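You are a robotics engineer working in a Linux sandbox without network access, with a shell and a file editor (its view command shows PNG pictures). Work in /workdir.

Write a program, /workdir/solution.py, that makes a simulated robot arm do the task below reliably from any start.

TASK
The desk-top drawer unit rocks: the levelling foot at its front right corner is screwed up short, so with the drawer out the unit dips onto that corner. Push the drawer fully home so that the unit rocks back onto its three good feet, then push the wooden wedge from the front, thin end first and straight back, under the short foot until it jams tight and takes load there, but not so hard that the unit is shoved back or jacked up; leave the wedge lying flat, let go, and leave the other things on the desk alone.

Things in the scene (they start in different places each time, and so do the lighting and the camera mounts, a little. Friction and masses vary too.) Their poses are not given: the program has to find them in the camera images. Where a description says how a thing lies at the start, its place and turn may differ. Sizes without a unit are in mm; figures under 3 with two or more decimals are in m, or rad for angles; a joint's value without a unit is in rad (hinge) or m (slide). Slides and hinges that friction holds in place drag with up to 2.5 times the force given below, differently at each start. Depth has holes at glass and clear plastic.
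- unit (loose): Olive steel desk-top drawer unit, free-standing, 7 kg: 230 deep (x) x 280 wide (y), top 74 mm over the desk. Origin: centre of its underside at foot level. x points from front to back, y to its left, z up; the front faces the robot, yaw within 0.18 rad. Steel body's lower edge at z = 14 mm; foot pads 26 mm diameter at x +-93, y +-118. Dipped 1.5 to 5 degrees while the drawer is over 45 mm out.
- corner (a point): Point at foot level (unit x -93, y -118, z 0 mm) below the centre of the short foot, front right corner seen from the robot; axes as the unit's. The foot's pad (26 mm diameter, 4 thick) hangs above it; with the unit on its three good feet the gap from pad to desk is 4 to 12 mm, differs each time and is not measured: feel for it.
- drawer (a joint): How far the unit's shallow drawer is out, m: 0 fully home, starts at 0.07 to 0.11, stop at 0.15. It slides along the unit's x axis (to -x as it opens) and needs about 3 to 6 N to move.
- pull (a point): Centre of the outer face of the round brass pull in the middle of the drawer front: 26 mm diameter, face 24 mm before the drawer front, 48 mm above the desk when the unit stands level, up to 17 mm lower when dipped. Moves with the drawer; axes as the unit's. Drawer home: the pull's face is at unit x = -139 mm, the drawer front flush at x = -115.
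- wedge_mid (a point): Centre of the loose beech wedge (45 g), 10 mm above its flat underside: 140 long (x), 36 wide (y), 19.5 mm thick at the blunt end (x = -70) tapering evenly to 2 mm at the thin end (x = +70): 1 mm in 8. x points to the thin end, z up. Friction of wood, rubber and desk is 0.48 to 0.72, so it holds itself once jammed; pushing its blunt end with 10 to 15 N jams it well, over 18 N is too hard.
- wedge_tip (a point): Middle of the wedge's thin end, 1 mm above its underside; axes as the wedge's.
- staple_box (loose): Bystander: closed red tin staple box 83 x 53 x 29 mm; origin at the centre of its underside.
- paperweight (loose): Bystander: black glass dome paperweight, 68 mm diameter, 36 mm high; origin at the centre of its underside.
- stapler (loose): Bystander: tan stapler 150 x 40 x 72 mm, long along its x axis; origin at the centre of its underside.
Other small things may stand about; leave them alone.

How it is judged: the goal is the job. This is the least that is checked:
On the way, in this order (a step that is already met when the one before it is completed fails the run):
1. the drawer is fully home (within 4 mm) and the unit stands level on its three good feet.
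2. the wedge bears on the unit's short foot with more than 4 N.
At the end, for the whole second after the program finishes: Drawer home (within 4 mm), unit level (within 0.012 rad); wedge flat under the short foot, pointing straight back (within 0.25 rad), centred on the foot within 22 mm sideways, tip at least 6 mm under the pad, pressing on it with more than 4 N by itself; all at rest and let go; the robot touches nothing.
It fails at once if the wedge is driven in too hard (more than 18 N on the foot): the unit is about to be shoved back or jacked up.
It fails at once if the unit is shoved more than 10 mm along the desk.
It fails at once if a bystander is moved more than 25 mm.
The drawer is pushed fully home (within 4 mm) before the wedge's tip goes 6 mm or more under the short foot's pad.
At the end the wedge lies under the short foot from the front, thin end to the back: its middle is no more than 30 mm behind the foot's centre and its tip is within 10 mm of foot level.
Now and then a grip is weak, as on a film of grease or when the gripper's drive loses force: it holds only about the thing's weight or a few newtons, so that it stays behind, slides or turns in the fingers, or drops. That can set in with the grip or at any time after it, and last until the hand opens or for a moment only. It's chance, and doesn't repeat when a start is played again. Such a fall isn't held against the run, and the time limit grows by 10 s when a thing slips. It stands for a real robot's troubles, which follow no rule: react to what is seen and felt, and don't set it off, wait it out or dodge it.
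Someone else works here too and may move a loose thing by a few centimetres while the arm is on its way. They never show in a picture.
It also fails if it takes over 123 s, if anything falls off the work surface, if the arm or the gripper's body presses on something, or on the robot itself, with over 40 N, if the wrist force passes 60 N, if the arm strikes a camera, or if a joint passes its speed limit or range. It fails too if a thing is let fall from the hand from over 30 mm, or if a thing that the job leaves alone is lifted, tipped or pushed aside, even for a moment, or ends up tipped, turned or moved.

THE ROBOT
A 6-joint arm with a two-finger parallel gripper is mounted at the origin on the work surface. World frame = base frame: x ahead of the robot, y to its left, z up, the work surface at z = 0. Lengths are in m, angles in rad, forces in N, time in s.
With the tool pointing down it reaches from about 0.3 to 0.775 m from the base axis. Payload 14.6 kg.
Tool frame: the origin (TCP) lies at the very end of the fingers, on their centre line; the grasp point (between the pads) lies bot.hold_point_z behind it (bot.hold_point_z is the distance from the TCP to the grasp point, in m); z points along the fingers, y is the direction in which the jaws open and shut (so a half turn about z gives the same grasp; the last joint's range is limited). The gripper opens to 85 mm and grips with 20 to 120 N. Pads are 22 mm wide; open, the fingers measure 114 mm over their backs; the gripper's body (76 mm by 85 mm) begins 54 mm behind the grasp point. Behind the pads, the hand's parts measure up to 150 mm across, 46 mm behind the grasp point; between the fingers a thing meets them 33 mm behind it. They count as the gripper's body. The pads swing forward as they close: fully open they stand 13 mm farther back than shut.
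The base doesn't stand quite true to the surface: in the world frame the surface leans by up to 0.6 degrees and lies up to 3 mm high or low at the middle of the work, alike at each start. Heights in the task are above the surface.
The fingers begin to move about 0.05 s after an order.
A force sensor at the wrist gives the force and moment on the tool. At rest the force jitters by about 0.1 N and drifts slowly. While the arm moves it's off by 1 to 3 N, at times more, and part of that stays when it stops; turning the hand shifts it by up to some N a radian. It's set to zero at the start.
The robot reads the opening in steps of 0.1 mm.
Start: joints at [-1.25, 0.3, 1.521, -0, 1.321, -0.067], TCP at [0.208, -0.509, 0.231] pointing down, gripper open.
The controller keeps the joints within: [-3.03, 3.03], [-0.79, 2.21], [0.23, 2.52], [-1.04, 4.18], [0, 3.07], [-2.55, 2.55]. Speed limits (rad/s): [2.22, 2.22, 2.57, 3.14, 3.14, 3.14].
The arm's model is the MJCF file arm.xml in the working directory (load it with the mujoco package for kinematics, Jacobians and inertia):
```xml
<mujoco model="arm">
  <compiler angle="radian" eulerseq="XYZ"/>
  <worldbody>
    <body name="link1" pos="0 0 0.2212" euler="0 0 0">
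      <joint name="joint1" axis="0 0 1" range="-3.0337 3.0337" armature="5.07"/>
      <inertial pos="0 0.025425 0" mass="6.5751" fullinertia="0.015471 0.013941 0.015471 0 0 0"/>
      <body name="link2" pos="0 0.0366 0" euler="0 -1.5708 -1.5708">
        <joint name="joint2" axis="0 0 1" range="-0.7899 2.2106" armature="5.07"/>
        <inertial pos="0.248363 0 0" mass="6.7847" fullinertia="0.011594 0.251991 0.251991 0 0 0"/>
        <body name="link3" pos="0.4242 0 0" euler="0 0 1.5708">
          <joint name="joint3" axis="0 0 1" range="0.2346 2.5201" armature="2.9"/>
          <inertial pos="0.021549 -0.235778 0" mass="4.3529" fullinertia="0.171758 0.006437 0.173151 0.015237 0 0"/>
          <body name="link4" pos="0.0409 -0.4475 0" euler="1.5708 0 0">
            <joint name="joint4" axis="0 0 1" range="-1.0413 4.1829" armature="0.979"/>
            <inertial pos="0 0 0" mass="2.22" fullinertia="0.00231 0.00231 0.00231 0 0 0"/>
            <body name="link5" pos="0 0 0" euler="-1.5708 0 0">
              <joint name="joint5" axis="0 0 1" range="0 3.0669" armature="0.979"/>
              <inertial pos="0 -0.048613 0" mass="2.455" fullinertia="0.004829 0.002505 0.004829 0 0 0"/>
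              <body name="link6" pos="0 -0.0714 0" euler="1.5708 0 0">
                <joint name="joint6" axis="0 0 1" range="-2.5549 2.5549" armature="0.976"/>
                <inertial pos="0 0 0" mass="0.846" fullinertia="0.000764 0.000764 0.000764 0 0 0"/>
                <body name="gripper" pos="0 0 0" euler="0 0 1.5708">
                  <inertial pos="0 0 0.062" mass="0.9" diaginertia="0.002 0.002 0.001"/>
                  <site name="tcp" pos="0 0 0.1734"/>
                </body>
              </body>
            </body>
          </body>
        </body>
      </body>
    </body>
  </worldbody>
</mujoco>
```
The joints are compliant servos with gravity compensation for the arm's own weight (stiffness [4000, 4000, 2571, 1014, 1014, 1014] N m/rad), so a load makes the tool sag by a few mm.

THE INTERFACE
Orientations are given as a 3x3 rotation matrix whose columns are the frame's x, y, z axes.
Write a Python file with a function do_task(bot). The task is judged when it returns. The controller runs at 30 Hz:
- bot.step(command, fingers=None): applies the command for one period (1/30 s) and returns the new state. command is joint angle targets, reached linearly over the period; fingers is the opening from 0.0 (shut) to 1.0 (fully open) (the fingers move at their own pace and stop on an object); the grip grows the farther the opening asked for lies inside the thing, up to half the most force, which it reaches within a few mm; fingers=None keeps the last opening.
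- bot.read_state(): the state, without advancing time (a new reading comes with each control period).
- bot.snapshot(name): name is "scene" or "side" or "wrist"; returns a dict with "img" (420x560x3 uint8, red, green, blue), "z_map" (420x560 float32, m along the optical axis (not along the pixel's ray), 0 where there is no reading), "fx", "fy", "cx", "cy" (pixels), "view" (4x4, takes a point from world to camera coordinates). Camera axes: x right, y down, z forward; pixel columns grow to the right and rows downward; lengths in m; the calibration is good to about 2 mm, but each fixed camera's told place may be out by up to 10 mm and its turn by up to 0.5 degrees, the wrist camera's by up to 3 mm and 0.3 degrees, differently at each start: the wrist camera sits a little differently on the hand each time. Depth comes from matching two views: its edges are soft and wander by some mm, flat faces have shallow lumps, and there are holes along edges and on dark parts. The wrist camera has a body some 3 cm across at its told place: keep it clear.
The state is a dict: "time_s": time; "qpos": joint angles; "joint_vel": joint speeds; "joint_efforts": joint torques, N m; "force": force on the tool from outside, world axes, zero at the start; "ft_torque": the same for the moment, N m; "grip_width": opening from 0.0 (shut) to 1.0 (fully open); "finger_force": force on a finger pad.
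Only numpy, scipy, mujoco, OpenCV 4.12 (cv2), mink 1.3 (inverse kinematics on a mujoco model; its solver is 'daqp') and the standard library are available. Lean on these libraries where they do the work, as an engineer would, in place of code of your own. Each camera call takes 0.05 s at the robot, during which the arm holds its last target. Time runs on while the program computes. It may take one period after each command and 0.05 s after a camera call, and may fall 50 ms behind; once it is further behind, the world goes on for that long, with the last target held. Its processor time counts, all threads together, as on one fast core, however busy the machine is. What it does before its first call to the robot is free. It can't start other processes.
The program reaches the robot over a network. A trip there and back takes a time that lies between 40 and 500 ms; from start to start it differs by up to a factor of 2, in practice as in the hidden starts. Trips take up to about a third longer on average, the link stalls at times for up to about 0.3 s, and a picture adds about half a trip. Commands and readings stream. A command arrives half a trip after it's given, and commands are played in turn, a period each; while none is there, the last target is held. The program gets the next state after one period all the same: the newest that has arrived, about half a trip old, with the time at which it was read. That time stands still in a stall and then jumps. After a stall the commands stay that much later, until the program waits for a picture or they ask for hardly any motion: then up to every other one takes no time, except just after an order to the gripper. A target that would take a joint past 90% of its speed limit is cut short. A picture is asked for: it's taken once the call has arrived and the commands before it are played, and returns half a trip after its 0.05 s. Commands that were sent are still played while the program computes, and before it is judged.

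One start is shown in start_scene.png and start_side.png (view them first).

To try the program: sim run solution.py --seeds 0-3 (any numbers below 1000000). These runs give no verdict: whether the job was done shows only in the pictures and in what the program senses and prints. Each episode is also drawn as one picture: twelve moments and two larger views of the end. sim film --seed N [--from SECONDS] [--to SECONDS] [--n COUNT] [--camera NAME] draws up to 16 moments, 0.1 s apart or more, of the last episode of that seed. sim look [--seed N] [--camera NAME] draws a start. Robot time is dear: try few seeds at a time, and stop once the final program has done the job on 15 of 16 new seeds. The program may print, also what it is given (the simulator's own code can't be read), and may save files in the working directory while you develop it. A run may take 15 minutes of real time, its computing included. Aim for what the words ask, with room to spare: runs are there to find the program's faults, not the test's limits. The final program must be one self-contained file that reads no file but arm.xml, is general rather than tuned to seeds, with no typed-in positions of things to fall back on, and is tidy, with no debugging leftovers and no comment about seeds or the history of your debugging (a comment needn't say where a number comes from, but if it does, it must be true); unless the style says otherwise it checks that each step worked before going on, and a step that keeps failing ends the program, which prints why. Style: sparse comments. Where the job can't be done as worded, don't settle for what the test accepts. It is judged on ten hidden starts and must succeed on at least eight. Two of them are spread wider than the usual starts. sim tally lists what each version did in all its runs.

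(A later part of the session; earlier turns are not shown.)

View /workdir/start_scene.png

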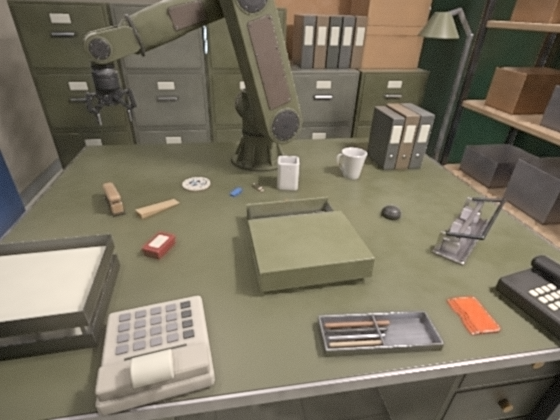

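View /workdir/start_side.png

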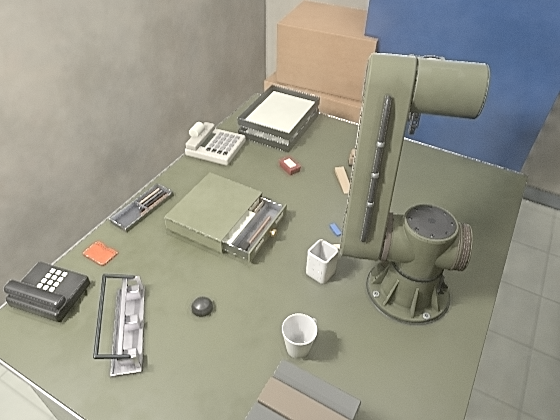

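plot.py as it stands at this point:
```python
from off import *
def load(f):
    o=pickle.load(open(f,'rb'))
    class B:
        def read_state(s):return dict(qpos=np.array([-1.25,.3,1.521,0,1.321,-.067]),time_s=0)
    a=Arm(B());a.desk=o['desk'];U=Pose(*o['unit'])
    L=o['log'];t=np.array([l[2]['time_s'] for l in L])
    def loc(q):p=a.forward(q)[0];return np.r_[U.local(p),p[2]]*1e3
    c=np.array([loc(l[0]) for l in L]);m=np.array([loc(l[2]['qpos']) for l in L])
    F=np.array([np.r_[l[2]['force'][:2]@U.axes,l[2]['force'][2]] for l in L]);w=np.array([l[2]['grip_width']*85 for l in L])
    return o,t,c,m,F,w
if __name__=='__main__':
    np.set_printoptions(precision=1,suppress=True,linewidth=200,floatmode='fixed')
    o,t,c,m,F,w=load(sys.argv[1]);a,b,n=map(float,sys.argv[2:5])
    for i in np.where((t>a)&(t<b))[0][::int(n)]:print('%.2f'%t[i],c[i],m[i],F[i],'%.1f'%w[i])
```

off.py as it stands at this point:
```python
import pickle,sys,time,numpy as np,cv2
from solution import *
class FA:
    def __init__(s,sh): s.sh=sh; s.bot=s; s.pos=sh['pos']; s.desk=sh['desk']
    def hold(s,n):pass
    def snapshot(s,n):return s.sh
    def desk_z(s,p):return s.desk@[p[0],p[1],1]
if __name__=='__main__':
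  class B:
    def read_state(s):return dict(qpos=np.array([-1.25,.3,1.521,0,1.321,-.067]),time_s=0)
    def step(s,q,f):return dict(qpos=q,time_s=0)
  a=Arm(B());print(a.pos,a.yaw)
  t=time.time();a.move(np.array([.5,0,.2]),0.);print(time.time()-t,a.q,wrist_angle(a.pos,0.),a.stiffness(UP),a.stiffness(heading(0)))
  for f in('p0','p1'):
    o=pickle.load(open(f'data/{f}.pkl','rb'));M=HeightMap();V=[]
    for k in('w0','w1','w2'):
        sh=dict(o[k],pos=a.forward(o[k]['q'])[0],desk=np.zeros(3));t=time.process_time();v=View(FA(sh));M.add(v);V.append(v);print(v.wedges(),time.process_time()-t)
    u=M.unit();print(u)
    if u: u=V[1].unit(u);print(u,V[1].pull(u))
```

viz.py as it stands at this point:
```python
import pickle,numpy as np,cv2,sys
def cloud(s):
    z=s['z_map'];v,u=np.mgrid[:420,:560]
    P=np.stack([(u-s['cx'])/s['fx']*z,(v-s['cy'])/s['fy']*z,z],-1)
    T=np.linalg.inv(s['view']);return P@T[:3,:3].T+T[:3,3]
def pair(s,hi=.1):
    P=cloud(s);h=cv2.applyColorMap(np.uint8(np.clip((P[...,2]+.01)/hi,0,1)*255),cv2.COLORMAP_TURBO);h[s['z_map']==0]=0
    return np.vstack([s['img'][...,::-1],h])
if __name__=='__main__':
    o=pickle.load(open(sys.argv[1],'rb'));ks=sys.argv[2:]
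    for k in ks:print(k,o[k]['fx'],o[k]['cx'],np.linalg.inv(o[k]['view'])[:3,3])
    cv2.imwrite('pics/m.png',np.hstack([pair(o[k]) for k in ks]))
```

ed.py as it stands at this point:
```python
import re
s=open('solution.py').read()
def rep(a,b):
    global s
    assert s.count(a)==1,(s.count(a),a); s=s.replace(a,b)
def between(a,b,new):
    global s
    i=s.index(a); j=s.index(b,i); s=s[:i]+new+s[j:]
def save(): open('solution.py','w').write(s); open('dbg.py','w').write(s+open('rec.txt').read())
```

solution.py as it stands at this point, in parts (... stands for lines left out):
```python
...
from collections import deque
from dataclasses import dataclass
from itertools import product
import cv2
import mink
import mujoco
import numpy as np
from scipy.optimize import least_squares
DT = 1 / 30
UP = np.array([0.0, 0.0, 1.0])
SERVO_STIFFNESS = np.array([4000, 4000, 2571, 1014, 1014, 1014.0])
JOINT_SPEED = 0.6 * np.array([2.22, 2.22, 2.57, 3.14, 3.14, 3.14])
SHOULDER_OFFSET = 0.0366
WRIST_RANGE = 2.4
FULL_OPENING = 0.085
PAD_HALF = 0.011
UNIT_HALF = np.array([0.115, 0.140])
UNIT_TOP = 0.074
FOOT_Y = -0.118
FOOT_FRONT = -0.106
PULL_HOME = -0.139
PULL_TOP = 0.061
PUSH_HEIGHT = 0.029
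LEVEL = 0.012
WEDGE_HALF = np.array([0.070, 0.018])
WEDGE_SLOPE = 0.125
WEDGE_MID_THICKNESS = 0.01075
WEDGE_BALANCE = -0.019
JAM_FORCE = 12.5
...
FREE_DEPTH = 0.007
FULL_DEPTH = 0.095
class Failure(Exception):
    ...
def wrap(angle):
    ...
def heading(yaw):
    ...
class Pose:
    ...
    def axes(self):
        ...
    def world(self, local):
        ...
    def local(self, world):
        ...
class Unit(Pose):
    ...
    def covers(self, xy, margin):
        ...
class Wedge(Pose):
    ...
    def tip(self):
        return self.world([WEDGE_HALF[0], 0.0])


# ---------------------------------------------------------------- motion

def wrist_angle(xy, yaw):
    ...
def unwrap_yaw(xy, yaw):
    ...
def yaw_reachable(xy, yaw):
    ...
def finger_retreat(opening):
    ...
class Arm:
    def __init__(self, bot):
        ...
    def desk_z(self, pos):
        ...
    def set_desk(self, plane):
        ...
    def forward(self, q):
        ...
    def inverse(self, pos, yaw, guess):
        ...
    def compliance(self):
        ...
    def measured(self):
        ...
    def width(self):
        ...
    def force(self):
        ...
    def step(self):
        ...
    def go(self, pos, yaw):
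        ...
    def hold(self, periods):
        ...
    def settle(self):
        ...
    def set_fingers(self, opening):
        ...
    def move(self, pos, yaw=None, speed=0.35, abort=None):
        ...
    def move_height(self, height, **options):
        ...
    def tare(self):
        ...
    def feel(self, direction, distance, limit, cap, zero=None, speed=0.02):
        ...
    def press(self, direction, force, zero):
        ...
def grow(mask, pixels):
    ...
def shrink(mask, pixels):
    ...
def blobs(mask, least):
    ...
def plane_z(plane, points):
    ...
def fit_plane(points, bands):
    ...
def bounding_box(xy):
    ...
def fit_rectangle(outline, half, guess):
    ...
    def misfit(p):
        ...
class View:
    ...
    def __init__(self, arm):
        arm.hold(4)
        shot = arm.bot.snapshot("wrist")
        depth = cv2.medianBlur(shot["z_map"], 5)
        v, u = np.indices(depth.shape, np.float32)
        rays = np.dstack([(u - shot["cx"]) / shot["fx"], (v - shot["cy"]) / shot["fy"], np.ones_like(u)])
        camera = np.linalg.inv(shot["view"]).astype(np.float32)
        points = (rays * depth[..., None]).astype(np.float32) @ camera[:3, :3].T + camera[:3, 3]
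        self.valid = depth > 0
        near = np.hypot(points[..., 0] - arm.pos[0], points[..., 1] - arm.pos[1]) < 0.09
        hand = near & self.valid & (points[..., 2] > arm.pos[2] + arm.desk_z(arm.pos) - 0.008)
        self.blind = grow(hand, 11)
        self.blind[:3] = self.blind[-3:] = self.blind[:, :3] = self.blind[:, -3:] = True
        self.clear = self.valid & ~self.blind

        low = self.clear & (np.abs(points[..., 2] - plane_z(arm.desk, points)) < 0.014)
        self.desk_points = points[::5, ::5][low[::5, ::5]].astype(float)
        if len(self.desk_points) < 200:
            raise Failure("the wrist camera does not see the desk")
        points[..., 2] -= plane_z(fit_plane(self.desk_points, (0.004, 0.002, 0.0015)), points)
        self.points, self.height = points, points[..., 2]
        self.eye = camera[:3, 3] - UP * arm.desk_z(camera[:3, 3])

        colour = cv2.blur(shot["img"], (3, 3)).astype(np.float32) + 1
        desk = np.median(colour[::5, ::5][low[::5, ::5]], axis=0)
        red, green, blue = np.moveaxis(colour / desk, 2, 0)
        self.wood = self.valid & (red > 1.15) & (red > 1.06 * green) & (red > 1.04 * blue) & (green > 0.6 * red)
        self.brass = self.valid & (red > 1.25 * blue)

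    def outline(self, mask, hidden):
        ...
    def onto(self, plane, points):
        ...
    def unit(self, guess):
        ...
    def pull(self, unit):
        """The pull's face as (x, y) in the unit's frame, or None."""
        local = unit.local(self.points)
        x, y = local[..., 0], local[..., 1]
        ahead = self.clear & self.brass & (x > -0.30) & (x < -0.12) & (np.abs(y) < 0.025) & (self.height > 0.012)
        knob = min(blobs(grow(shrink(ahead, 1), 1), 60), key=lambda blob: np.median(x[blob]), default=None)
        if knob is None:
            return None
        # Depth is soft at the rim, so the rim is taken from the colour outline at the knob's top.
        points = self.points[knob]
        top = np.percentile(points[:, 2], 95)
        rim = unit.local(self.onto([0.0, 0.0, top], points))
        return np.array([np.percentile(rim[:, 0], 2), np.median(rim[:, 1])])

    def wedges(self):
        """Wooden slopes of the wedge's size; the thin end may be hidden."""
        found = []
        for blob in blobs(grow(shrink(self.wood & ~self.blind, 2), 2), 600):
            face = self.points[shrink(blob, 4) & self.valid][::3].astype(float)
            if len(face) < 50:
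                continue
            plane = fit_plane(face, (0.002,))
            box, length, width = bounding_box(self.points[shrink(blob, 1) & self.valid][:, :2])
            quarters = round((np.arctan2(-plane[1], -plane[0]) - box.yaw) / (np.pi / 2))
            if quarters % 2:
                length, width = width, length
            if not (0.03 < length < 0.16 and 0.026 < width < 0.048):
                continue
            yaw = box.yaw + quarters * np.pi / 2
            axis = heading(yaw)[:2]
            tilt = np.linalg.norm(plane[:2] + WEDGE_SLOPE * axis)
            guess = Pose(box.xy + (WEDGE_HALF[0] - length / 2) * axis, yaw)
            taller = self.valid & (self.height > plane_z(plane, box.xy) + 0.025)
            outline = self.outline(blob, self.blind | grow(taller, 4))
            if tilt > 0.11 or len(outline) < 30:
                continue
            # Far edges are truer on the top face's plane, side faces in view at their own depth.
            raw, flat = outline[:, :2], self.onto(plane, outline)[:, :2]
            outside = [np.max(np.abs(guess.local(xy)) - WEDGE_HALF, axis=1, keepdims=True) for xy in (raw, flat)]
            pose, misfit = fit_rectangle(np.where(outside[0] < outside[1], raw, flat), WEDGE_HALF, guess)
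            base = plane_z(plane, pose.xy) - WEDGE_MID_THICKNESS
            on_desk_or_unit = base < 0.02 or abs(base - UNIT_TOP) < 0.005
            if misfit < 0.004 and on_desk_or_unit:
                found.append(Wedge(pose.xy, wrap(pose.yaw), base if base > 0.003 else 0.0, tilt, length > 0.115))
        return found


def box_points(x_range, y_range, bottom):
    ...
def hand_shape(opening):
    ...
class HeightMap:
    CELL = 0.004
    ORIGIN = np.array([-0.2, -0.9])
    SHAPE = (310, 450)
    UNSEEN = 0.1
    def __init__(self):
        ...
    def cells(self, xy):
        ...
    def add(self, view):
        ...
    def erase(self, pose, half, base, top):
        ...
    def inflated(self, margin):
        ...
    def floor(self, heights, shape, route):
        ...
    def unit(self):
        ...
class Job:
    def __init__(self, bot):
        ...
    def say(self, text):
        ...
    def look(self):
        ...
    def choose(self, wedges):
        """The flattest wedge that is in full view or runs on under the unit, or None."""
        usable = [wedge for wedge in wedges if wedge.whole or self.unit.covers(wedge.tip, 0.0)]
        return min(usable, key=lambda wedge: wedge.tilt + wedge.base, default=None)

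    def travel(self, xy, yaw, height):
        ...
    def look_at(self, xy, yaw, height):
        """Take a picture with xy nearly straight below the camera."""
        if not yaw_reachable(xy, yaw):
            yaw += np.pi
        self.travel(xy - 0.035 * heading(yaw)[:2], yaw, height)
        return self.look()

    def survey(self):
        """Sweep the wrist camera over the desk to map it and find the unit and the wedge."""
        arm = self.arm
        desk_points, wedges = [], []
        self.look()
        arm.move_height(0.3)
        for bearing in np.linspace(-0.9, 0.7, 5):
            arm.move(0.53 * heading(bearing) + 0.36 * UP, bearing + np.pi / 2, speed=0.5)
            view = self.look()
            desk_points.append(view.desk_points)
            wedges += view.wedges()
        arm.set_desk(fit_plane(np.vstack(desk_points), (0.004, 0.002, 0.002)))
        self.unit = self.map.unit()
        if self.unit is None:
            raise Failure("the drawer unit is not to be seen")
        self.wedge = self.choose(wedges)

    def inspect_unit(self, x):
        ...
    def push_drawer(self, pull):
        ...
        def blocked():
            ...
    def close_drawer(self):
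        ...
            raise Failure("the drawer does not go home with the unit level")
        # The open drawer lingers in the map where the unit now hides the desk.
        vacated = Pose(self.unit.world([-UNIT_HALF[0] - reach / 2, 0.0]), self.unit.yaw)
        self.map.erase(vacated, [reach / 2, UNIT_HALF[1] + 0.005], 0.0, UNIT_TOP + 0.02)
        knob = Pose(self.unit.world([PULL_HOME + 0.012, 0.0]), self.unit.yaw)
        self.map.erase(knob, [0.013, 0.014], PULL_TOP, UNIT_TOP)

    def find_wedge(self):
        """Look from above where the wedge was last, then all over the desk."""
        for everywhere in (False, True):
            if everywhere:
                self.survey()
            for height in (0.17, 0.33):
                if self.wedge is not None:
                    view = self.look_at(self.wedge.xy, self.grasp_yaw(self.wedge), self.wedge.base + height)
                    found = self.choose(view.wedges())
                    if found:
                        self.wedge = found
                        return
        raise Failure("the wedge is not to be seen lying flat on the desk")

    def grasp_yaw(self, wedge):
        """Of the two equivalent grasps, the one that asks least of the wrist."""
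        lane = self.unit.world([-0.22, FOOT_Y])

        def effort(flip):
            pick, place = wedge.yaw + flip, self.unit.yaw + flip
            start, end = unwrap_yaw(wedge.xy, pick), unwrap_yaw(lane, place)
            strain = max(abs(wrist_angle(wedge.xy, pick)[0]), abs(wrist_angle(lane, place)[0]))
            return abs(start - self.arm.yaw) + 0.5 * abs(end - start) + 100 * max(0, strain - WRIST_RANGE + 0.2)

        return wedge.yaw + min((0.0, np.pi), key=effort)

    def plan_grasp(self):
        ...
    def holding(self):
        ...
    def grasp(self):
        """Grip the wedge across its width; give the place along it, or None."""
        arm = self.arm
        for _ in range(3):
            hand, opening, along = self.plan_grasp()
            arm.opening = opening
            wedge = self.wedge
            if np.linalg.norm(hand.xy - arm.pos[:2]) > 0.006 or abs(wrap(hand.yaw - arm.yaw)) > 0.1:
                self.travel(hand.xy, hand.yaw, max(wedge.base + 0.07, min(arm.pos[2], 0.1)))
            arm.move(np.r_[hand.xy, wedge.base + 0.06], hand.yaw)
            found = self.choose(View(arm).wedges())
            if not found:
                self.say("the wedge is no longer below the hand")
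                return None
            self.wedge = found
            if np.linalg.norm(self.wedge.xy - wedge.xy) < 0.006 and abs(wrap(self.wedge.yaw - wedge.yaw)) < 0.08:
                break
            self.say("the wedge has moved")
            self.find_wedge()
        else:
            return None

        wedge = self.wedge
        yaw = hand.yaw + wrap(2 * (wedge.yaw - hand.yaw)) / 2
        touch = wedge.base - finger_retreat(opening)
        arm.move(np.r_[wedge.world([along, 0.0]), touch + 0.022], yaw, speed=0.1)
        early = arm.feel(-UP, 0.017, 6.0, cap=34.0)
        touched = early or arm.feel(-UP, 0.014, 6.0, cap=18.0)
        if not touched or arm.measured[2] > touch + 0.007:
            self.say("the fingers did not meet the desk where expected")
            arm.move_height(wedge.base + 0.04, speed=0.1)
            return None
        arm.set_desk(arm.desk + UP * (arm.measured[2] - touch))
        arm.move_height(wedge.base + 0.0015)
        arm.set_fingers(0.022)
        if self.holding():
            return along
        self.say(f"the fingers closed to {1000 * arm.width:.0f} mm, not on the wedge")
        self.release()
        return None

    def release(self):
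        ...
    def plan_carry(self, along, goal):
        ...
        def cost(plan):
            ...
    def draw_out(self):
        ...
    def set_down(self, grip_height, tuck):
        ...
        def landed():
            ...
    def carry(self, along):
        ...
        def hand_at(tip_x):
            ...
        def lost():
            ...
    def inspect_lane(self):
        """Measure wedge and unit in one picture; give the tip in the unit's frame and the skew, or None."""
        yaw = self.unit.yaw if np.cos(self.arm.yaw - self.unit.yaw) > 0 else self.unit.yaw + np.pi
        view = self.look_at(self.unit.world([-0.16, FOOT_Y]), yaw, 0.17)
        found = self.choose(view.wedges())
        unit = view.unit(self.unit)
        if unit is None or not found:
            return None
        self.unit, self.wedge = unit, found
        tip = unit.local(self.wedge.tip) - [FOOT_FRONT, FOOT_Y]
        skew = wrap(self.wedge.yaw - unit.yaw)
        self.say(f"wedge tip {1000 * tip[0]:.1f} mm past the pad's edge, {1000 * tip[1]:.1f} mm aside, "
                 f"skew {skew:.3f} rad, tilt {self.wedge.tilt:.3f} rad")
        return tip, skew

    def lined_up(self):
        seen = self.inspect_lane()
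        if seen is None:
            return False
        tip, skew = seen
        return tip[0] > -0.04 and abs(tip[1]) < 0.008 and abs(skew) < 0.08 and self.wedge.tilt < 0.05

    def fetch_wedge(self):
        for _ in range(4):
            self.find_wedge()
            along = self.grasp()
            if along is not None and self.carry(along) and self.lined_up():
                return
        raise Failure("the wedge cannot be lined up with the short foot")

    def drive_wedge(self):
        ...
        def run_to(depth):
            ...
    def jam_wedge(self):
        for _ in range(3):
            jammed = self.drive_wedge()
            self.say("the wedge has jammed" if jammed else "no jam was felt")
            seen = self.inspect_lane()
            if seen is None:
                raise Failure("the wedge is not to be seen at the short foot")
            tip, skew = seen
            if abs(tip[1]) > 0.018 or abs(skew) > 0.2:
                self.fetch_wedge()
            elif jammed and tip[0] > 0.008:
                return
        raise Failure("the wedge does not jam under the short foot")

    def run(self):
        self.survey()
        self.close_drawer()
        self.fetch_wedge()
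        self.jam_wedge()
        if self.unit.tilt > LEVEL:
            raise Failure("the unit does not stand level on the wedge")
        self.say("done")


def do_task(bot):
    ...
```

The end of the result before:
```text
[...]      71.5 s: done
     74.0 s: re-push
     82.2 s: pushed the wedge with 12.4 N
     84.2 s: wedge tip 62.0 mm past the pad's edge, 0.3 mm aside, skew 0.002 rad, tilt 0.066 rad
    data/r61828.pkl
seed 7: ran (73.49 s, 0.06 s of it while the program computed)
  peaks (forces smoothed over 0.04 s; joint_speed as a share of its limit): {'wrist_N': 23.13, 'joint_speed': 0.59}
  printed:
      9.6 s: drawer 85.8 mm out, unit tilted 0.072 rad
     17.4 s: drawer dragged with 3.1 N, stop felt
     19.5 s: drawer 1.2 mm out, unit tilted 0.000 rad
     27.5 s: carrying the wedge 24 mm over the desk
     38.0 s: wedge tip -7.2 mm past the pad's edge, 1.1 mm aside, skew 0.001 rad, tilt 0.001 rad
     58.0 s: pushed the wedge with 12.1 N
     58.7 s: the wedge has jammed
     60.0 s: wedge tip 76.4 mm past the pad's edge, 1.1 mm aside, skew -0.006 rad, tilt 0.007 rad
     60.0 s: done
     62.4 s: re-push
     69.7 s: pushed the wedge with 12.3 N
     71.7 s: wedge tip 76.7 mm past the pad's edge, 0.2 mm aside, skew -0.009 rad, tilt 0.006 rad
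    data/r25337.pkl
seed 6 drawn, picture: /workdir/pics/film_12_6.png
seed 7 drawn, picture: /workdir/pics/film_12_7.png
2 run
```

```bash
cd /workdir; python plot.py data/r61828.pkl 64.5 70 6; echo; python plot.py data/r61828.pkl 78 82.6 5; cat > o4.py <<'E'
from off import *
from viz import pair
o=pickle.load(open(sys.argv[1],'rb'));ims=[]
for k in sys.argv[2:]:
    sh=o['shots'][int(k)];v=View(FA(sh));m=np.uint8(np.dstack([v.wood&~v.blind,v.blind,v.brass&~v.blind])*200);print(v.wedges())
    ims.append(np.vstack([pair(sh,.04),m]))
cv2.imwrite('pics/m.png',np.hstack(ims))
E
python o4.py data/r61828.pkl -3 -2 -1
```

View /workdir/pics/m.png

```text
64.55 [-203.2 -117.8    6.0] [-205.5 -117.6    5.6] [-2.1 -2.8  0.2] 8.0
64.74 [-201.6 -117.8    6.0] [-203.7 -117.7    5.6] [-3.3 -2.8  0.1] 8.0
64.92 [-201.2 -117.8    6.0] [-203.5 -117.7    5.6] [-2.9 -2.8 -0.1] 8.0
65.12 [-199.7 -117.8    6.0] [-201.7 -117.7    5.6] [-2.4 -2.7  0.1] 8.0
65.36 [-199.2 -117.8    6.0] [-201.5 -117.7    5.6] [-2.8 -3.0  0.4] 8.0
65.55 [-198.1 -117.8    6.0] [-199.9 -117.6    5.5] [-5.1 -3.0  1.6] 8.0
65.74 [-197.7 -117.8    6.0] [-199.9 -117.6    5.5] [-5.1 -3.0  2.0] 8.0
65.95 [-197.7 -117.8    6.0] [-198.8 -117.6    5.4] [-9.2 -3.0  5.2] 8.0
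66.08 [-196.7 -117.9    6.6] [-198.8 -117.6    5.4] [-8.4 -3.0  4.3] 8.0
66.31 [-196.1 -118.1    7.0] [-198.8 -117.6    5.4] [-8.2 -2.8  4.5] 8.0
66.56 [-196.1 -118.1    7.0] [-198.3 -117.7    5.7] [-8.8 -2.9 -1.7] 8.0
66.76 [-196.1 -118.1    7.0] [-198.2 -117.7    5.7] [-10.0  -2.9  -1.4] 8.0
66.94 [-195.4 -118.2    7.2] [-198.2 -117.7    5.7] [-9.9 -2.9 -1.6] 8.0
67.08 [-195.4 -118.2    7.2] [-198.2 -117.7    5.7] [-9.9 -2.7 -1.4] 8.0
67.34 [-195.4 -118.2    7.2] [-197.8 -117.8    5.7] [-11.5  -3.1  -1.9] 8.0
67.54 [-195.1 -118.2    7.3] [-197.8 -117.8    5.7] [-11.2  -2.5  -2.4] 8.0
67.68 [-195.0 -118.3    7.3] [-197.8 -117.8    5.7] [-11.5  -3.1  -2.4] 8.0
67.96 [-195.0 -118.3    7.3] [-197.7 -117.8    5.7] [-13.6  -2.8  -0.7] 8.0
68.14 [-194.9 -118.3    7.3] [-197.7 -117.8    5.7] [-13.1  -2.3  -0.7] 8.0
68.35 [-194.9 -118.3    7.3] [-197.7 -117.8    5.7] [-13.2  -2.5  -1.0] 8.0
68.51 [-194.9 -118.3    7.3] [-197.7 -117.8    5.7] [-14.4  -2.4  -0.3] 8.0
68.73 [-194.9 -118.3    7.3] [-197.7 -117.8    5.7] [-13.6  -2.6  -0.9] 8.0
68.94 [-194.8 -118.2    7.3] [-197.6 -117.8    5.7] [-13.7  -2.3  -0.9] 8.0
69.14 [-194.8 -118.2    7.3] [-197.6 -117.8    5.7] [-14.0  -2.3  -0.8] 8.0
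69.33 [-194.8 -118.2    7.3] [-197.6 -117.8    5.7] [-14.8  -2.8   0.4] 8.0
69.53 [-195.6 -118.2    7.3] [-197.7 -117.8    5.7] [-14.7  -2.6   0.2] 8.0
69.72 [-200.3 -118.2    7.3] [-197.7 -117.8    5.7] [-14.6  -2.7  -0.1] 8.0
69.96 [-205.4 -118.2    7.3] [-198.0 -118.0    6.3] [-2.0 -2.4  0.1] 8.0

78.01 [-203.3 -118.2   11.3] [-203.7 -118.1   12.7] [-2.1 -2.7  0.1] 8.0
78.16 [-203.3 -118.2   11.3] [-203.6 -118.1   12.7] [-1.8 -2.9  0.0] 8.0
78.33 [-203.3 -118.2    9.6] [-203.7 -118.1   10.7] [-1.9 -2.6 -0.2] 8.0
78.51 [-203.3 -118.2    9.3] [-203.7 -118.1   10.8] [-1.9 -2.8 -0.1] 8.0
78.67 [-203.3 -118.2    8.4] [-203.6 -118.1    9.1] [-1.8 -2.9 -0.5] 8.0
78.83 [-203.3 -118.2    7.3] [-203.7 -118.1    8.8] [-1.9 -2.8  0.3] 8.0
79.01 [-203.3 -118.2    7.2] [-203.5 -118.1    7.8] [-1.4 -3.0  0.3] 8.0
79.17 [-203.3 -118.2    6.0] [-203.7 -118.1    6.8] [-1.7 -2.8 -0.0] 8.0
79.30 [-203.3 -118.2    5.9] [-203.7 -118.1    6.8] [-2.0 -2.9  0.1] 8.0
79.49 [-203.3 -118.2    5.9] [-203.7 -118.1    5.4] [-1.9 -3.2  0.0] 8.0
79.67 [-203.3 -118.2    5.9] [-203.7 -118.1    5.5] [-2.3 -3.1  0.1] 8.0
79.84 [-201.3 -118.2    5.9] [-203.7 -118.1    5.5] [-2.4 -3.1  0.0] 8.0
79.97 [-201.2 -118.2    5.9] [-203.7 -118.1    5.5] [-2.0 -3.4 -0.1] 8.0
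80.17 [-199.2 -118.2    5.9] [-201.5 -118.1    5.5] [-2.2 -2.5  0.1] 8.0
80.33 [-199.1 -118.2    5.9] [-201.6 -118.1    5.5] [-1.9 -2.6  0.2] 8.0
80.47 [-198.5 -118.2    5.9] [-200.1 -118.1    5.5] [-2.3 -2.7  0.0] 8.0
80.67 [-196.9 -118.2    5.9] [-199.4 -118.1    5.5] [-2.5 -3.0  0.1] 8.0
80.83 [-196.9 -118.2    5.9] [-199.2 -118.1    5.5] [-1.8 -3.2 -0.3] 8.0
81.00 [-195.3 -118.2    5.9] [-197.7 -118.0    5.4] [-5.6 -3.0  2.2] 8.0
81.17 [-195.3 -118.2    5.9] [-197.7 -118.0    5.4] [-5.7 -3.2  1.7] 8.0
81.34 [-195.3 -118.2    5.9] [-197.6 -117.9    5.1] [-16.2  -3.5   9.0] 8.0
81.47 [-195.3 -118.2    5.9] [-197.5 -117.9    5.1] [-16.3  -3.4   9.1] 8.0
81.62 [-195.1 -118.2    6.2] [-197.5 -117.9    5.1] [-16.1  -3.4   8.8] 8.0
81.77 [-194.8 -118.4    6.7] [-197.5 -118.0    5.1] [-16.2  -3.2   9.1] 8.0
81.93 [-194.8 -118.4    6.7] [-197.5 -118.0    5.2] [-16.2  -3.2   6.2] 8.0
82.14 [-194.8 -118.4    6.7] [-197.5 -117.9    5.2] [-14.6  -2.7   0.5] 8.0
82.33 [-196.3 -118.4    6.7] [-197.5 -118.0    5.2] [-14.9  -3.0   1.3] 8.0
82.50 [-200.8 -118.4    6.7] [-197.5 -117.9    5.2] [-14.8  -3.0   1.3] 8.0
[Wedge(xy=array([ 0.50745128, -0.10890647]), yaw=np.float64(-0.049290718199196615), base=0.0, tilt=np.float64(0.003208619282489807), whole=True)]
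[Wedge(xy=array([ 0.57574876, -0.11175942]), yaw=np.float64(-0.03969372345289779), base=0.0, tilt=np.float64(0.020500692312842527), whole=False)]
[Wedge(xy=array([ 0.57609839, -0.11169239]), yaw=np.float64(-0.042099807117272015), base=np.float64(0.0030045118055864913), tilt=np.float64(0.06607422175874732), whole=False)]
```

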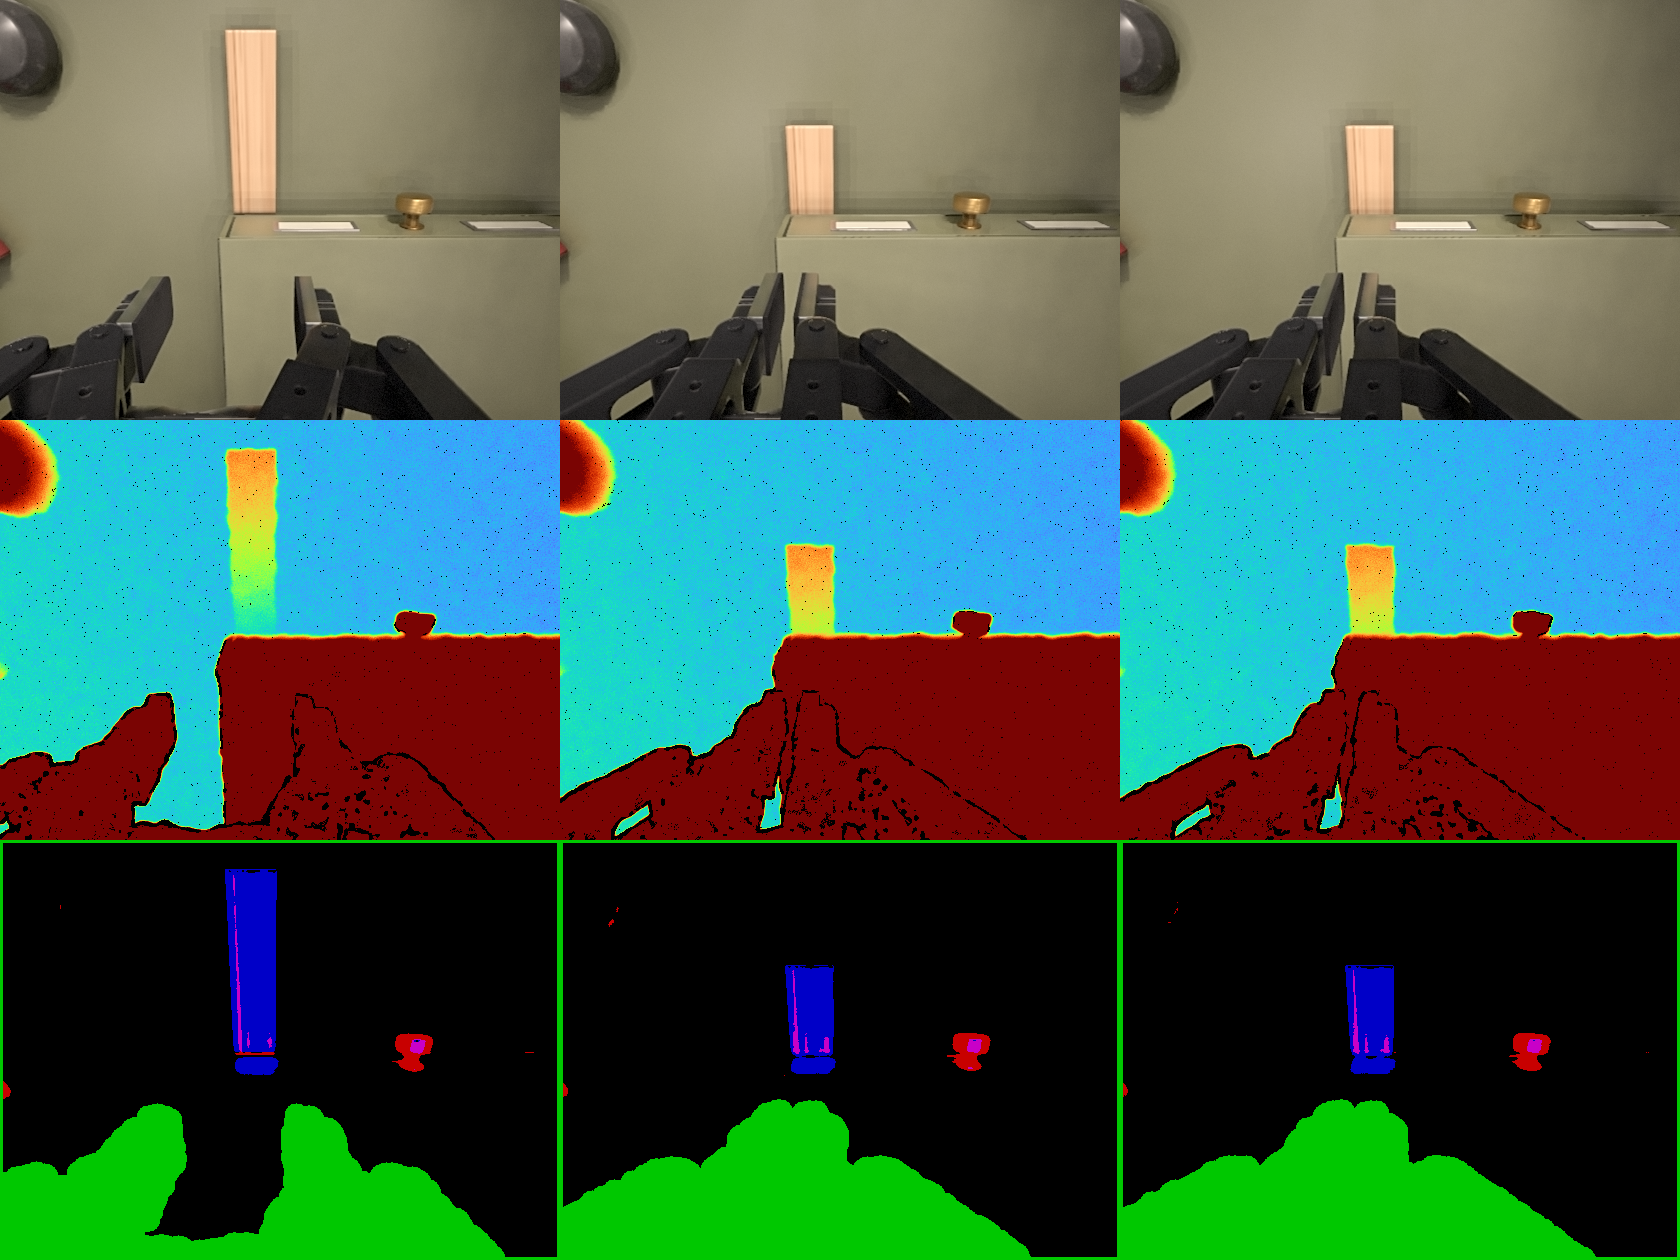

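```bash
cd /workdir; cat > e4.py <<'E'
from ed import *
rep("""        self.wood = self.valid & (red > 1.15) & (red > 1.06 * green) & (red > 1.04 * blue) & (green > 0.6 * red)
""","""        warm = (red > 1.15) & (red > 1.06 * green) & (red > 1.04 * blue)
        bleached = (red > 1.25) & (self.height > 0.0025) & (self.height < 0.024)
        self.wood = self.valid & (warm | bleached) & (green > 0.6 * red)
""")
rep("""        found = []
        for blob in blobs(grow(shrink(self.wood & ~self.blind, 2), 2), 600):
            face = self.points[shrink(blob, 4) & self.valid][::3].astype(float)
""","""        found = []
        smooth = cv2.morphologyEx(np.ascontiguousarray(self.height), cv2.MORPH_GRADIENT, np.ones((5, 5))) < 0.004
        for blob in blobs(grow(shrink(self.wood & ~self.blind, 2), 2), 600):
            face = self.points[shrink(blob, 3) & smooth & self.valid][::3].astype(float)
""")
rep("""            plane = fit_plane(face, (0.002,))
            box, length, width = bounding_box(self.points[shrink(blob, 1) & self.valid][:, :2])
""","""            plane = fit_plane(face, (0.003, 0.0015, 0.0015))
            # Drop what stands above the slope, such as its reflection in the unit's front.
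            parts = blobs(blob & self.valid & (self.height < plane_z(plane, self.points) + 0.004), 600)
            if not parts:
                continue
            blob = max(parts, key=np.sum)
            box, length, width = bounding_box(self.points[shrink(blob, 1)][:, :2])
""")
rep("""        yaw = self.unit.yaw if np.cos(self.arm.yaw - self.unit.yaw) > 0 else self.unit.yaw + np.pi
        view = self.look_at(self.unit.world([-0.16, FOOT_Y]), yaw, 0.17)
""","""        x, flip = (-0.155, 0.0) if np.cos(self.arm.yaw - self.unit.yaw) > 0 else (-0.18, np.pi)
        view = self.look_at(self.unit.world([x, FOOT_Y]), self.unit.yaw + flip, 0.18)
""")
rep("""        knob = min(blobs(grow(shrink(ahead, 1), 1), 60), key=lambda blob: np.median(x[blob]), default=None)
""","""        knobs = [blob for blob in blobs(grow(shrink(ahead, 1), 1), 60) if np.median(self.height[blob]) > 0.025]
        knob = min(knobs, key=lambda blob: np.median(x[blob]), default=None)
""")
save()
E
python e4.py; cat > o5.py <<'E'
from off import *
import glob
for f in sorted(glob.glob('data/r*.pkl')):
    o=pickle.load(open(f,'rb'));print(f)
    for sh in o['shots']:
      row=''
      for gain in (1,1.35,.6):
        s2=dict(sh,img=np.uint8(np.clip(sh['img']*float(gain),0,255)));v=View(FA(s2))
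        row+=' | '+' '.join('%.0f %.0f %.3f b%.0f t%.3f %s'%(*(w.xy*1e3),w.yaw,w.base*1e3,w.tilt,'W' if w.whole else 'p') for w in v.wedges())
        if sh['unit'] is not None and sh['pos'][2]>.25:
            u=v.unit(Pose(*sh['unit']));p=u and v.pull(u);row+=' pull %s'%(None if p is None else round(p[0]*1e3,1))
      if len(row)>9:print('  %.0f'%sh['t'],row)
E
python o5.py
```

```text
data/r00000.pkl
  4  | 630 -290 1.234 b0 t0.003 W | 630 -290 1.235 b0 t0.004 W | 630 -290 1.233 b0 t0.002 W
  10  |  pull -237.1 |  pull -235.5 |  pull -237.1
  22  | 648 -228 1.236 b0 t0.006 p pull -139.4 | 648 -226 1.248 b0 t0.009 p pull -138.6 | 648 -228 1.238 b0 t0.006 p pull -139.4
  24  | 646 -298 1.229 b0 t0.004 W | 646 -300 1.229 b0 t0.004 W | 646 -298 1.229 b0 t0.004 W
  25  | 646 -298 1.229 b0 t0.001 W | 645 -301 1.228 b0 t0.001 W | 646 -298 1.229 b0 t0.001 W
  43  | 473 -72 -0.152 b0 t0.001 W | 474 -72 -0.151 b0 t0.001 W | 473 -72 -0.152 b0 t0.001 W
  67  | 541 -82 -0.145 b0 t0.002 p |  | 541 -82 -0.144 b0 t0.001 p
data/r05584.pkl
  2  |  |  | 388 -329 -2.671 b14 t0.061 p
  6  | 479 299 2.560 b0 t0.012 W | 479 300 2.537 b0 t0.014 W | 479 299 2.557 b0 t0.012 W
  8  | 481 298 2.551 b0 t0.007 W | 479 300 2.548 b0 t0.003 W | 481 299 2.552 b0 t0.006 W
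  10  |  pull -222.7 |  pull -222.9 |  pull -222.7
  19  | 478 304 2.571 b0 t0.015 p pull -138.8 | 478 305 2.568 b0 t0.015 p pull -138.9 | 478 304 2.571 b0 t0.015 p pull -138.8
  21  | 481 299 2.551 b0 t0.000 W | 485 297 2.549 b0 t0.000 W | 481 299 2.551 b0 t0.000 W
  23  | 481 300 2.551 b0 t0.001 W | 484 298 2.549 b0 t0.000 W | 481 300 2.552 b0 t0.001 W
  44  | 495 -115 0.165 b0 t0.002 W | 496 -115 0.165 b0 t0.002 W | 495 -116 0.164 b0 t0.001 W
  73  | 542 -108 0.163 b0 t0.001 p | 543 -108 0.169 b0 t0.001 p | 542 -108 0.164 b0 t0.001 p
data/r25337.pkl
  3  | 582 -304 2.621 b0 t0.017 W | 582 -304 2.622 b0 t0.015 W | 582 -304 2.622 b0 t0.015 W
  5  | 542 -281 2.626 b0 t0.008 p | 541 -281 2.646 b0 t0.003 p | 542 -281 2.631 b0 t0.007 p
  10  |  pull -224.8 |  pull -224.0 |  pull -224.8
  19  |  pull -140.2 |  pull -139.3 |  pull -140.2
  21  | 583 -301 2.618 b0 t0.001 W | 583 -301 2.622 b0 t0.002 W | 583 -301 2.618 b0 t0.002 W
  23  | 583 -302 2.621 b0 t0.001 W | 584 -302 2.622 b0 t0.001 W | 583 -302 2.621 b0 t0.001 W
  38  | 434 92 -0.095 b0 t0.002 W | 434 92 -0.091 b0 t0.002 W | 434 92 -0.095 b0 t0.002 W
  60  | 517 84 -0.101 b0 t0.007 p | 517 85 -0.093 b0 t0.007 p | 517 84 -0.101 b0 t0.007 p
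  72  | 517 84 -0.106 b0 t0.007 p | 517 84 -0.108 b0 t0.009 p | 517 84 -0.105 b0 t0.007 p
data/r27906.pkl
  6  | 528 295 -0.605 b0 t0.015 W | 523 298 -0.608 b0 t0.015 W | 528 295 -0.605 b0 t0.015 W
  8  | 529 295 -0.606 b0 t0.006 W | 529 294 -0.599 b0 t0.007 W | 529 295 -0.607 b0 t0.007 W
  10  |  pull -214.3 |  pull -214.3 |  pull -214.3
  19  |  pull -138.7 |  pull -138.7 |  pull -138.7
  21  | 515 318 -0.604 b0 t0.001 W | 515 317 -0.603 b0 t0.002 W | 515 318 -0.604 b0 t0.001 W
  23  | 516 318 -0.607 b0 t0.002 W | 515 318 -0.605 b0 t0.001 W | 516 318 -0.607 b0 t0.002 W
  40  | 517 -186 0.039 b0 t0.007 p | 517 -186 0.034 b0 t0.004 W | 517 -186 0.039 b0 t0.006 p
  58  | 567 -184 0.037 b0 t0.007 p | 567 -184 0.042 b0 t0.006 p | 567 -184 0.037 b0 t0.007 p
data/r38087.pkl
  2  | 429 -338 -1.293 b0 t0.003 W | 429 -338 -1.290 b0 t0.007 W | 429 -338 -1.293 b0 t0.002 W
  4  | 427 -339 -1.293 b0 t0.005 W | 427 -338 -1.297 b0 t0.008 W | 427 -339 -1.291 b0 t0.005 W
  5  | 425 -338 -1.283 b0 t0.024 W | 425 -339 -1.294 b0 t0.017 W | 425 -338 -1.283 b0 t0.024 W
  10  |  pull -213.4 |  pull -213.7 |  pull -213.4
  20  |  pull -138.6 |  pull -138.8 |  pull -139.1
  22  | 427 -339 -1.290 b0 t0.000 W | 426 -338 -1.289 b0 t0.001 W | 427 -339 -1.290 b0 t0.001 W
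  23  | 427 -340 -1.290 b0 t0.002 W | 426 -338 -1.289 b0 t0.002 W | 427 -340 -1.290 b0 t0.002 W
  38  | 475 46 -0.077 b0 t0.002 W | 471 46 -0.079 b0 t0.002 W | 475 46 -0.076 b0 t0.001 W
  58  | 537 41 -0.079 b0 t0.002 p | 538 41 -0.076 b0 t0.002 p | 537 41 -0.078 b0 t0.002 p
data/r61828.pkl
  4  | 513 -147 -1.754 b0 t0.077 p | 516 -148 -1.684 b0 t0.076 p | 517 -148 -1.669 b0 t0.076 p
  8  | 501 456 -0.608 b0 t0.017 W | 501 456 -0.602 b0 t0.014 W | 501 456 -0.608 b0 t0.017 W
  11  |  pull -249.8 |  pull -249.1 |  pull -249.5
  23  |  pull -137.4 |  pull -137.5 |  pull -137.4
  25  | 501 457 -0.612 b0 t0.006 W | 501 457 -0.606 b0 t0.005 W | 501 457 -0.612 b0 t0.005 W
  27  | 501 458 -0.610 b0 t0.001 W |  | 501 458 -0.610 b0 t0.001 W
  46  | 507 -109 -0.049 b0 t0.005 W | 507 -109 -0.049 b0 t0.002 W | 507 -109 -0.049 b0 t0.004 W
  71  | 574 -112 -0.041 b0 t0.006 p | 575 -112 -0.046 b0 t0.005 p | 574 -112 -0.041 b0 t0.006 p
  84  | 574 -112 -0.045 b0 t0.010 p | 575 -112 -0.045 b0 t0.011 p | 574 -112 -0.045 b0 t0.010 p
data/r68794.pkl
  3  | 588 -283 -2.917 b0 t0.005 W | 589 -283 -2.910 b0 t0.004 W | 588 -283 -2.916 b0 t0.007 W
  5  | 537 -296 -2.901 b0 t0.027 p | 537 -297 -2.879 b0 t0.039 p | 537 -296 -2.902 b0 t0.029 p
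  10  |  pull -244.0 |  pull -244.2 |  pull -245.1
  20  |  pull -138.3 |  pull -138.4 |  pull -138.3
  22  | 588 -282 -2.917 b0 t0.005 W | 588 -282 -2.912 b0 t0.005 W | 588 -282 -2.917 b0 t0.005 W
  23  | 589 -282 -2.915 b0 t0.003 W | 589 -283 -2.912 b0 t0.003 W | 589 -282 -2.915 b0 t0.003 W
  44  | 478 -55 -0.184 b0 t0.003 W | 478 -55 -0.182 b0 t0.003 W | 478 -55 -0.184 b0 t0.003 W
  77  | 563 -69 -0.184 b0 t0.004 p | 563 -70 -0.191 b0 t0.004 p | 563 -69 -0.184 b0 t0.007 p
```

```bash
cd /workdir; cat > e5.py <<'E'
from ed import *
rep("""        usable = [wedge for wedge in wedges if wedge.whole or self.unit.covers(wedge.tip, 0.0)]
        return min(usable, key=lambda wedge: wedge.tilt + wedge.base, default=None)
""","""        usable = [wedge for wedge in wedges if wedge.whole or self.unit.covers(wedge.tip, 0.01)]
        return min(usable, key=Wedge.doubt, default=None)
""")
rep("The flattest wedge that","The likeliest wedge that")
rep("""        return self.world([WEDGE_HALF[0], 0.0])
""","""        return self.world([WEDGE_HALF[0], 0.0])

    def doubt(self):
        return self.tilt + 3 * self.base + (0.0 if self.whole else 0.05)
""")
rep("to map it and find the unit and the wedge.","to map it and find the unit; give likely wedges.")
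rep("np.linspace(-0.9, 0.7, 5)","np.linspace(-0.95, 0.8, 6)")
rep("        self.wedge = self.choose(wedges)\n","        return sorted(wedges, key=Wedge.doubt)[:3]\n")
between("    def find_wedge","    def grasp_yaw",'''    def find_wedge(self, hints):
        """Look closely at the hinted places, and failing that all over the desk."""
        for everywhere in (False, True):
            for hint, height in product(self.survey() if everywhere else hints, (0.17, 0.3)):
                view = self.look_at(hint.xy, self.grasp_yaw(hint), hint.base + height)
                found = self.choose(view.wedges())
                if found:
                    self.wedge = found
                    return
        raise Failure("the wedge is not to be seen lying flat")

''')
rep("""            self.find_wedge()
        else:""","""            self.find_wedge([self.wedge])
        else:""")
rep("""    def fetch_wedge(self):
        for _ in range(4):
            self.find_wedge()
""","""    def fetch_wedge(self, hints):
        for _ in range(4):
            self.find_wedge(hints)
""")
rep("""and self.lined_up():
                return
""","""and self.lined_up():
                return
            hints = [self.wedge]
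""")
rep("                self.fetch_wedge()\n","                self.fetch_wedge([self.wedge])\n")
rep("""        self.survey()
        self.close_drawer()
        self.fetch_wedge()
""","""        hints = self.survey()
        self.close_drawer()
        self.fetch_wedge(hints)
""")
rep("""        self.look()
        arm.move_height(0.3)
""","""        self.look()
        arm.move_height(max(arm.pos[2], 0.3))
""")
save()
E
python e5.py
cat dbg.py - > t2.py <<'E'
def _pre(job,r):
    st=dict(n=0,k=0)
    def hook(s,f):
        a=job.arm
        if st['k']==0 and job.unit is not None and abs(f*85-22)<.1 and a.holding():
            l=job.unit.local(a.pos); st['n']+=1
            if abs(l[1]+.118)<.12 and st['n']>20: st['k']=1; job.say('INJECT drop')
        if 0<st['k']<10: st['k']+=1; return .55
        return f
    r.hook=hook
E
cat dbg.py - > t3.py <<'E'
def _pre(job,r):
    orig=job.set_down; st=[0]
    def sd(h,t):
        orig(h,t)
        if not st[0]:
            st[0]=1; job.say('INJECT skew'); job.arm.move(job.arm.pos-.002*heading(job.unit.yaw),job.arm.yaw+.2)
    job.set_down=sd
E
sim run t2.py --seeds 8-9; sim run t3.py --seeds 10
```

```text
seed 8: ran (32.29 s)
  peaks (forces smoothed over 0.04 s; joint_speed as a share of its limit): {'wrist_N': 28.18, 'joint_speed': 0.44}; upsets: ['wedge was moved 16 mm at 24.1 s']
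  printed:
     11.0 s: drawer 106.0 mm out, unit tilted 0.047 rad
     20.3 s: drawer dragged with 5.9 N, stop felt
     22.3 s: drawer -0.6 mm out, unit tilted 0.000 rad
    Traceback (most recent call last):
      File "/workdir/t2.py", line 899, in do_task
        try: job.run(); _post(job,r)
             ~~~~~~~^^
      File "/workdir/t2.py", line 872, in run
        self.fetch_wedge(hints)
        ~~~~~~~~~~~~~~~~^^^^^^^
      File "/workdir/t2.py", line 821, in fetch_wedge
        along = self.grasp()
      File "/workdir/t2.py", line 708, in grasp
        arm.set_fingers(0.022)
        ~~~~~~~~~~~~~~~^^^^^^^
      File "/workdir/t2.py", line 215, in set_fingers
        if self.step():
           ~~~~~~~~~^^
      File "/workdir/t2.py", line 184, in step
        self.state = self.bot.step(self.q, self.opening / FULL_OPENING)
                     ~~~~~~~~~~~~~^^^^^^^^^^^^^^^^^^^^^^^^^^^^^^^^^^^^^
      File "/workdir/t2.py", line 890, in step
        if s.hook: f=s.hook(s,f)
                     ~~~~~~^^^^^
      File "/workdir/t2.py", line 908, in hook
        if st['k']==0 and job.unit is not None and abs(f*85-22)<.1 and a.holding():
                                                                       ^^^^^^^^^
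    AttributeError: 'Arm' object has no attribute 'holding'
    
    data/r63416.pkl
seed 9: ran (30.39 s)
  peaks (forces smoothed over 0.04 s; joint_speed as a share of its limit): {'wrist_N': 23.29, 'joint_speed': 0.42}; upsets: ['wedge was moved 22 mm at 22.4 s']
  printed:
     10.7 s: drawer 101.6 mm out, unit tilted 0.076 rad
     18.9 s: drawer dragged with 4.3 N, stop felt
     20.8 s: drawer 0.2 mm out, unit tilted 0.000 rad
    Traceback (most recent call last):
      File "/workdir/t2.py", line 899, in do_task
        try: job.run(); _post(job,r)
             ~~~~~~~^^
      File "/workdir/t2.py", line 872, in run
        self.fetch_wedge(hints)
        ~~~~~~~~~~~~~~~~^^^^^^^
      File "/workdir/t2.py", line 821, in fetch_wedge
        along = self.grasp()
      File "/workdir/t2.py", line 708, in grasp
        arm.set_fingers(0.022)
        ~~~~~~~~~~~~~~~^^^^^^^
      File "/workdir/t2.py", line 215, in set_fingers
        if self.step():
           ~~~~~~~~~^^
      File "/workdir/t2.py", line 184, in step
        self.state = self.bot.step(self.q, self.opening / FULL_OPENING)
                     ~~~~~~~~~~~~~^^^^^^^^^^^^^^^^^^^^^^^^^^^^^^^^^^^^^
      File "/workdir/t2.py", line 890, in step
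        if s.hook: f=s.hook(s,f)
                     ~~~~~~^^^^^
      File "/workdir/t2.py", line 908, in hook
        if st['k']==0 and job.unit is not None and abs(f*85-22)<.1 and a.holding():
                                                                       ^^^^^^^^^
    AttributeError: 'Arm' object has no attribute 'holding'
    
    data/r81424.pkl
seed 8 drawn, picture: /workdir/pics/film_14_8.png
seed 9 drawn, picture: /workdir/pics/film_14_9.png
2 run
seed 10: ran (80.42 s, 0.05 s of it while the program computed)
  peaks (forces smoothed over 0.04 s; joint_speed as a share of its limit): {'wrist_N': 28.07, 'joint_speed': 0.59}
  printed:
     11.0 s: drawer 90.0 mm out, unit tilted 0.034 rad
     19.5 s: drawer dragged with 5.4 N, stop felt
     21.4 s: drawer -0.7 mm out, unit tilted 0.000 rad
     31.6 s: carrying the wedge 24 mm over the desk
     38.9 s: INJECT skew
     41.2 s: wedge tip -9.3 mm past the pad's edge, 21.2 mm aside, skew 0.198 rad, tilt 0.003 rad
     52.4 s: carrying the wedge 90 mm over the desk
     63.1 s: wedge tip -6.7 mm past the pad's edge, 2.5 mm aside, skew -0.015 rad, tilt 0.004 rad
     76.7 s: pushed the wedge with 12.1 N
     77.3 s: the wedge has jammed
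     78.6 s: wedge tip 27.2 mm past the pad's edge, 3.3 mm aside, skew -0.003 rad, tilt 0.006 rad
     78.6 s: done
    data/r19564.pkl
seed 10 drawn, picture: /workdir/pics/film_15_10.png
1 run
```

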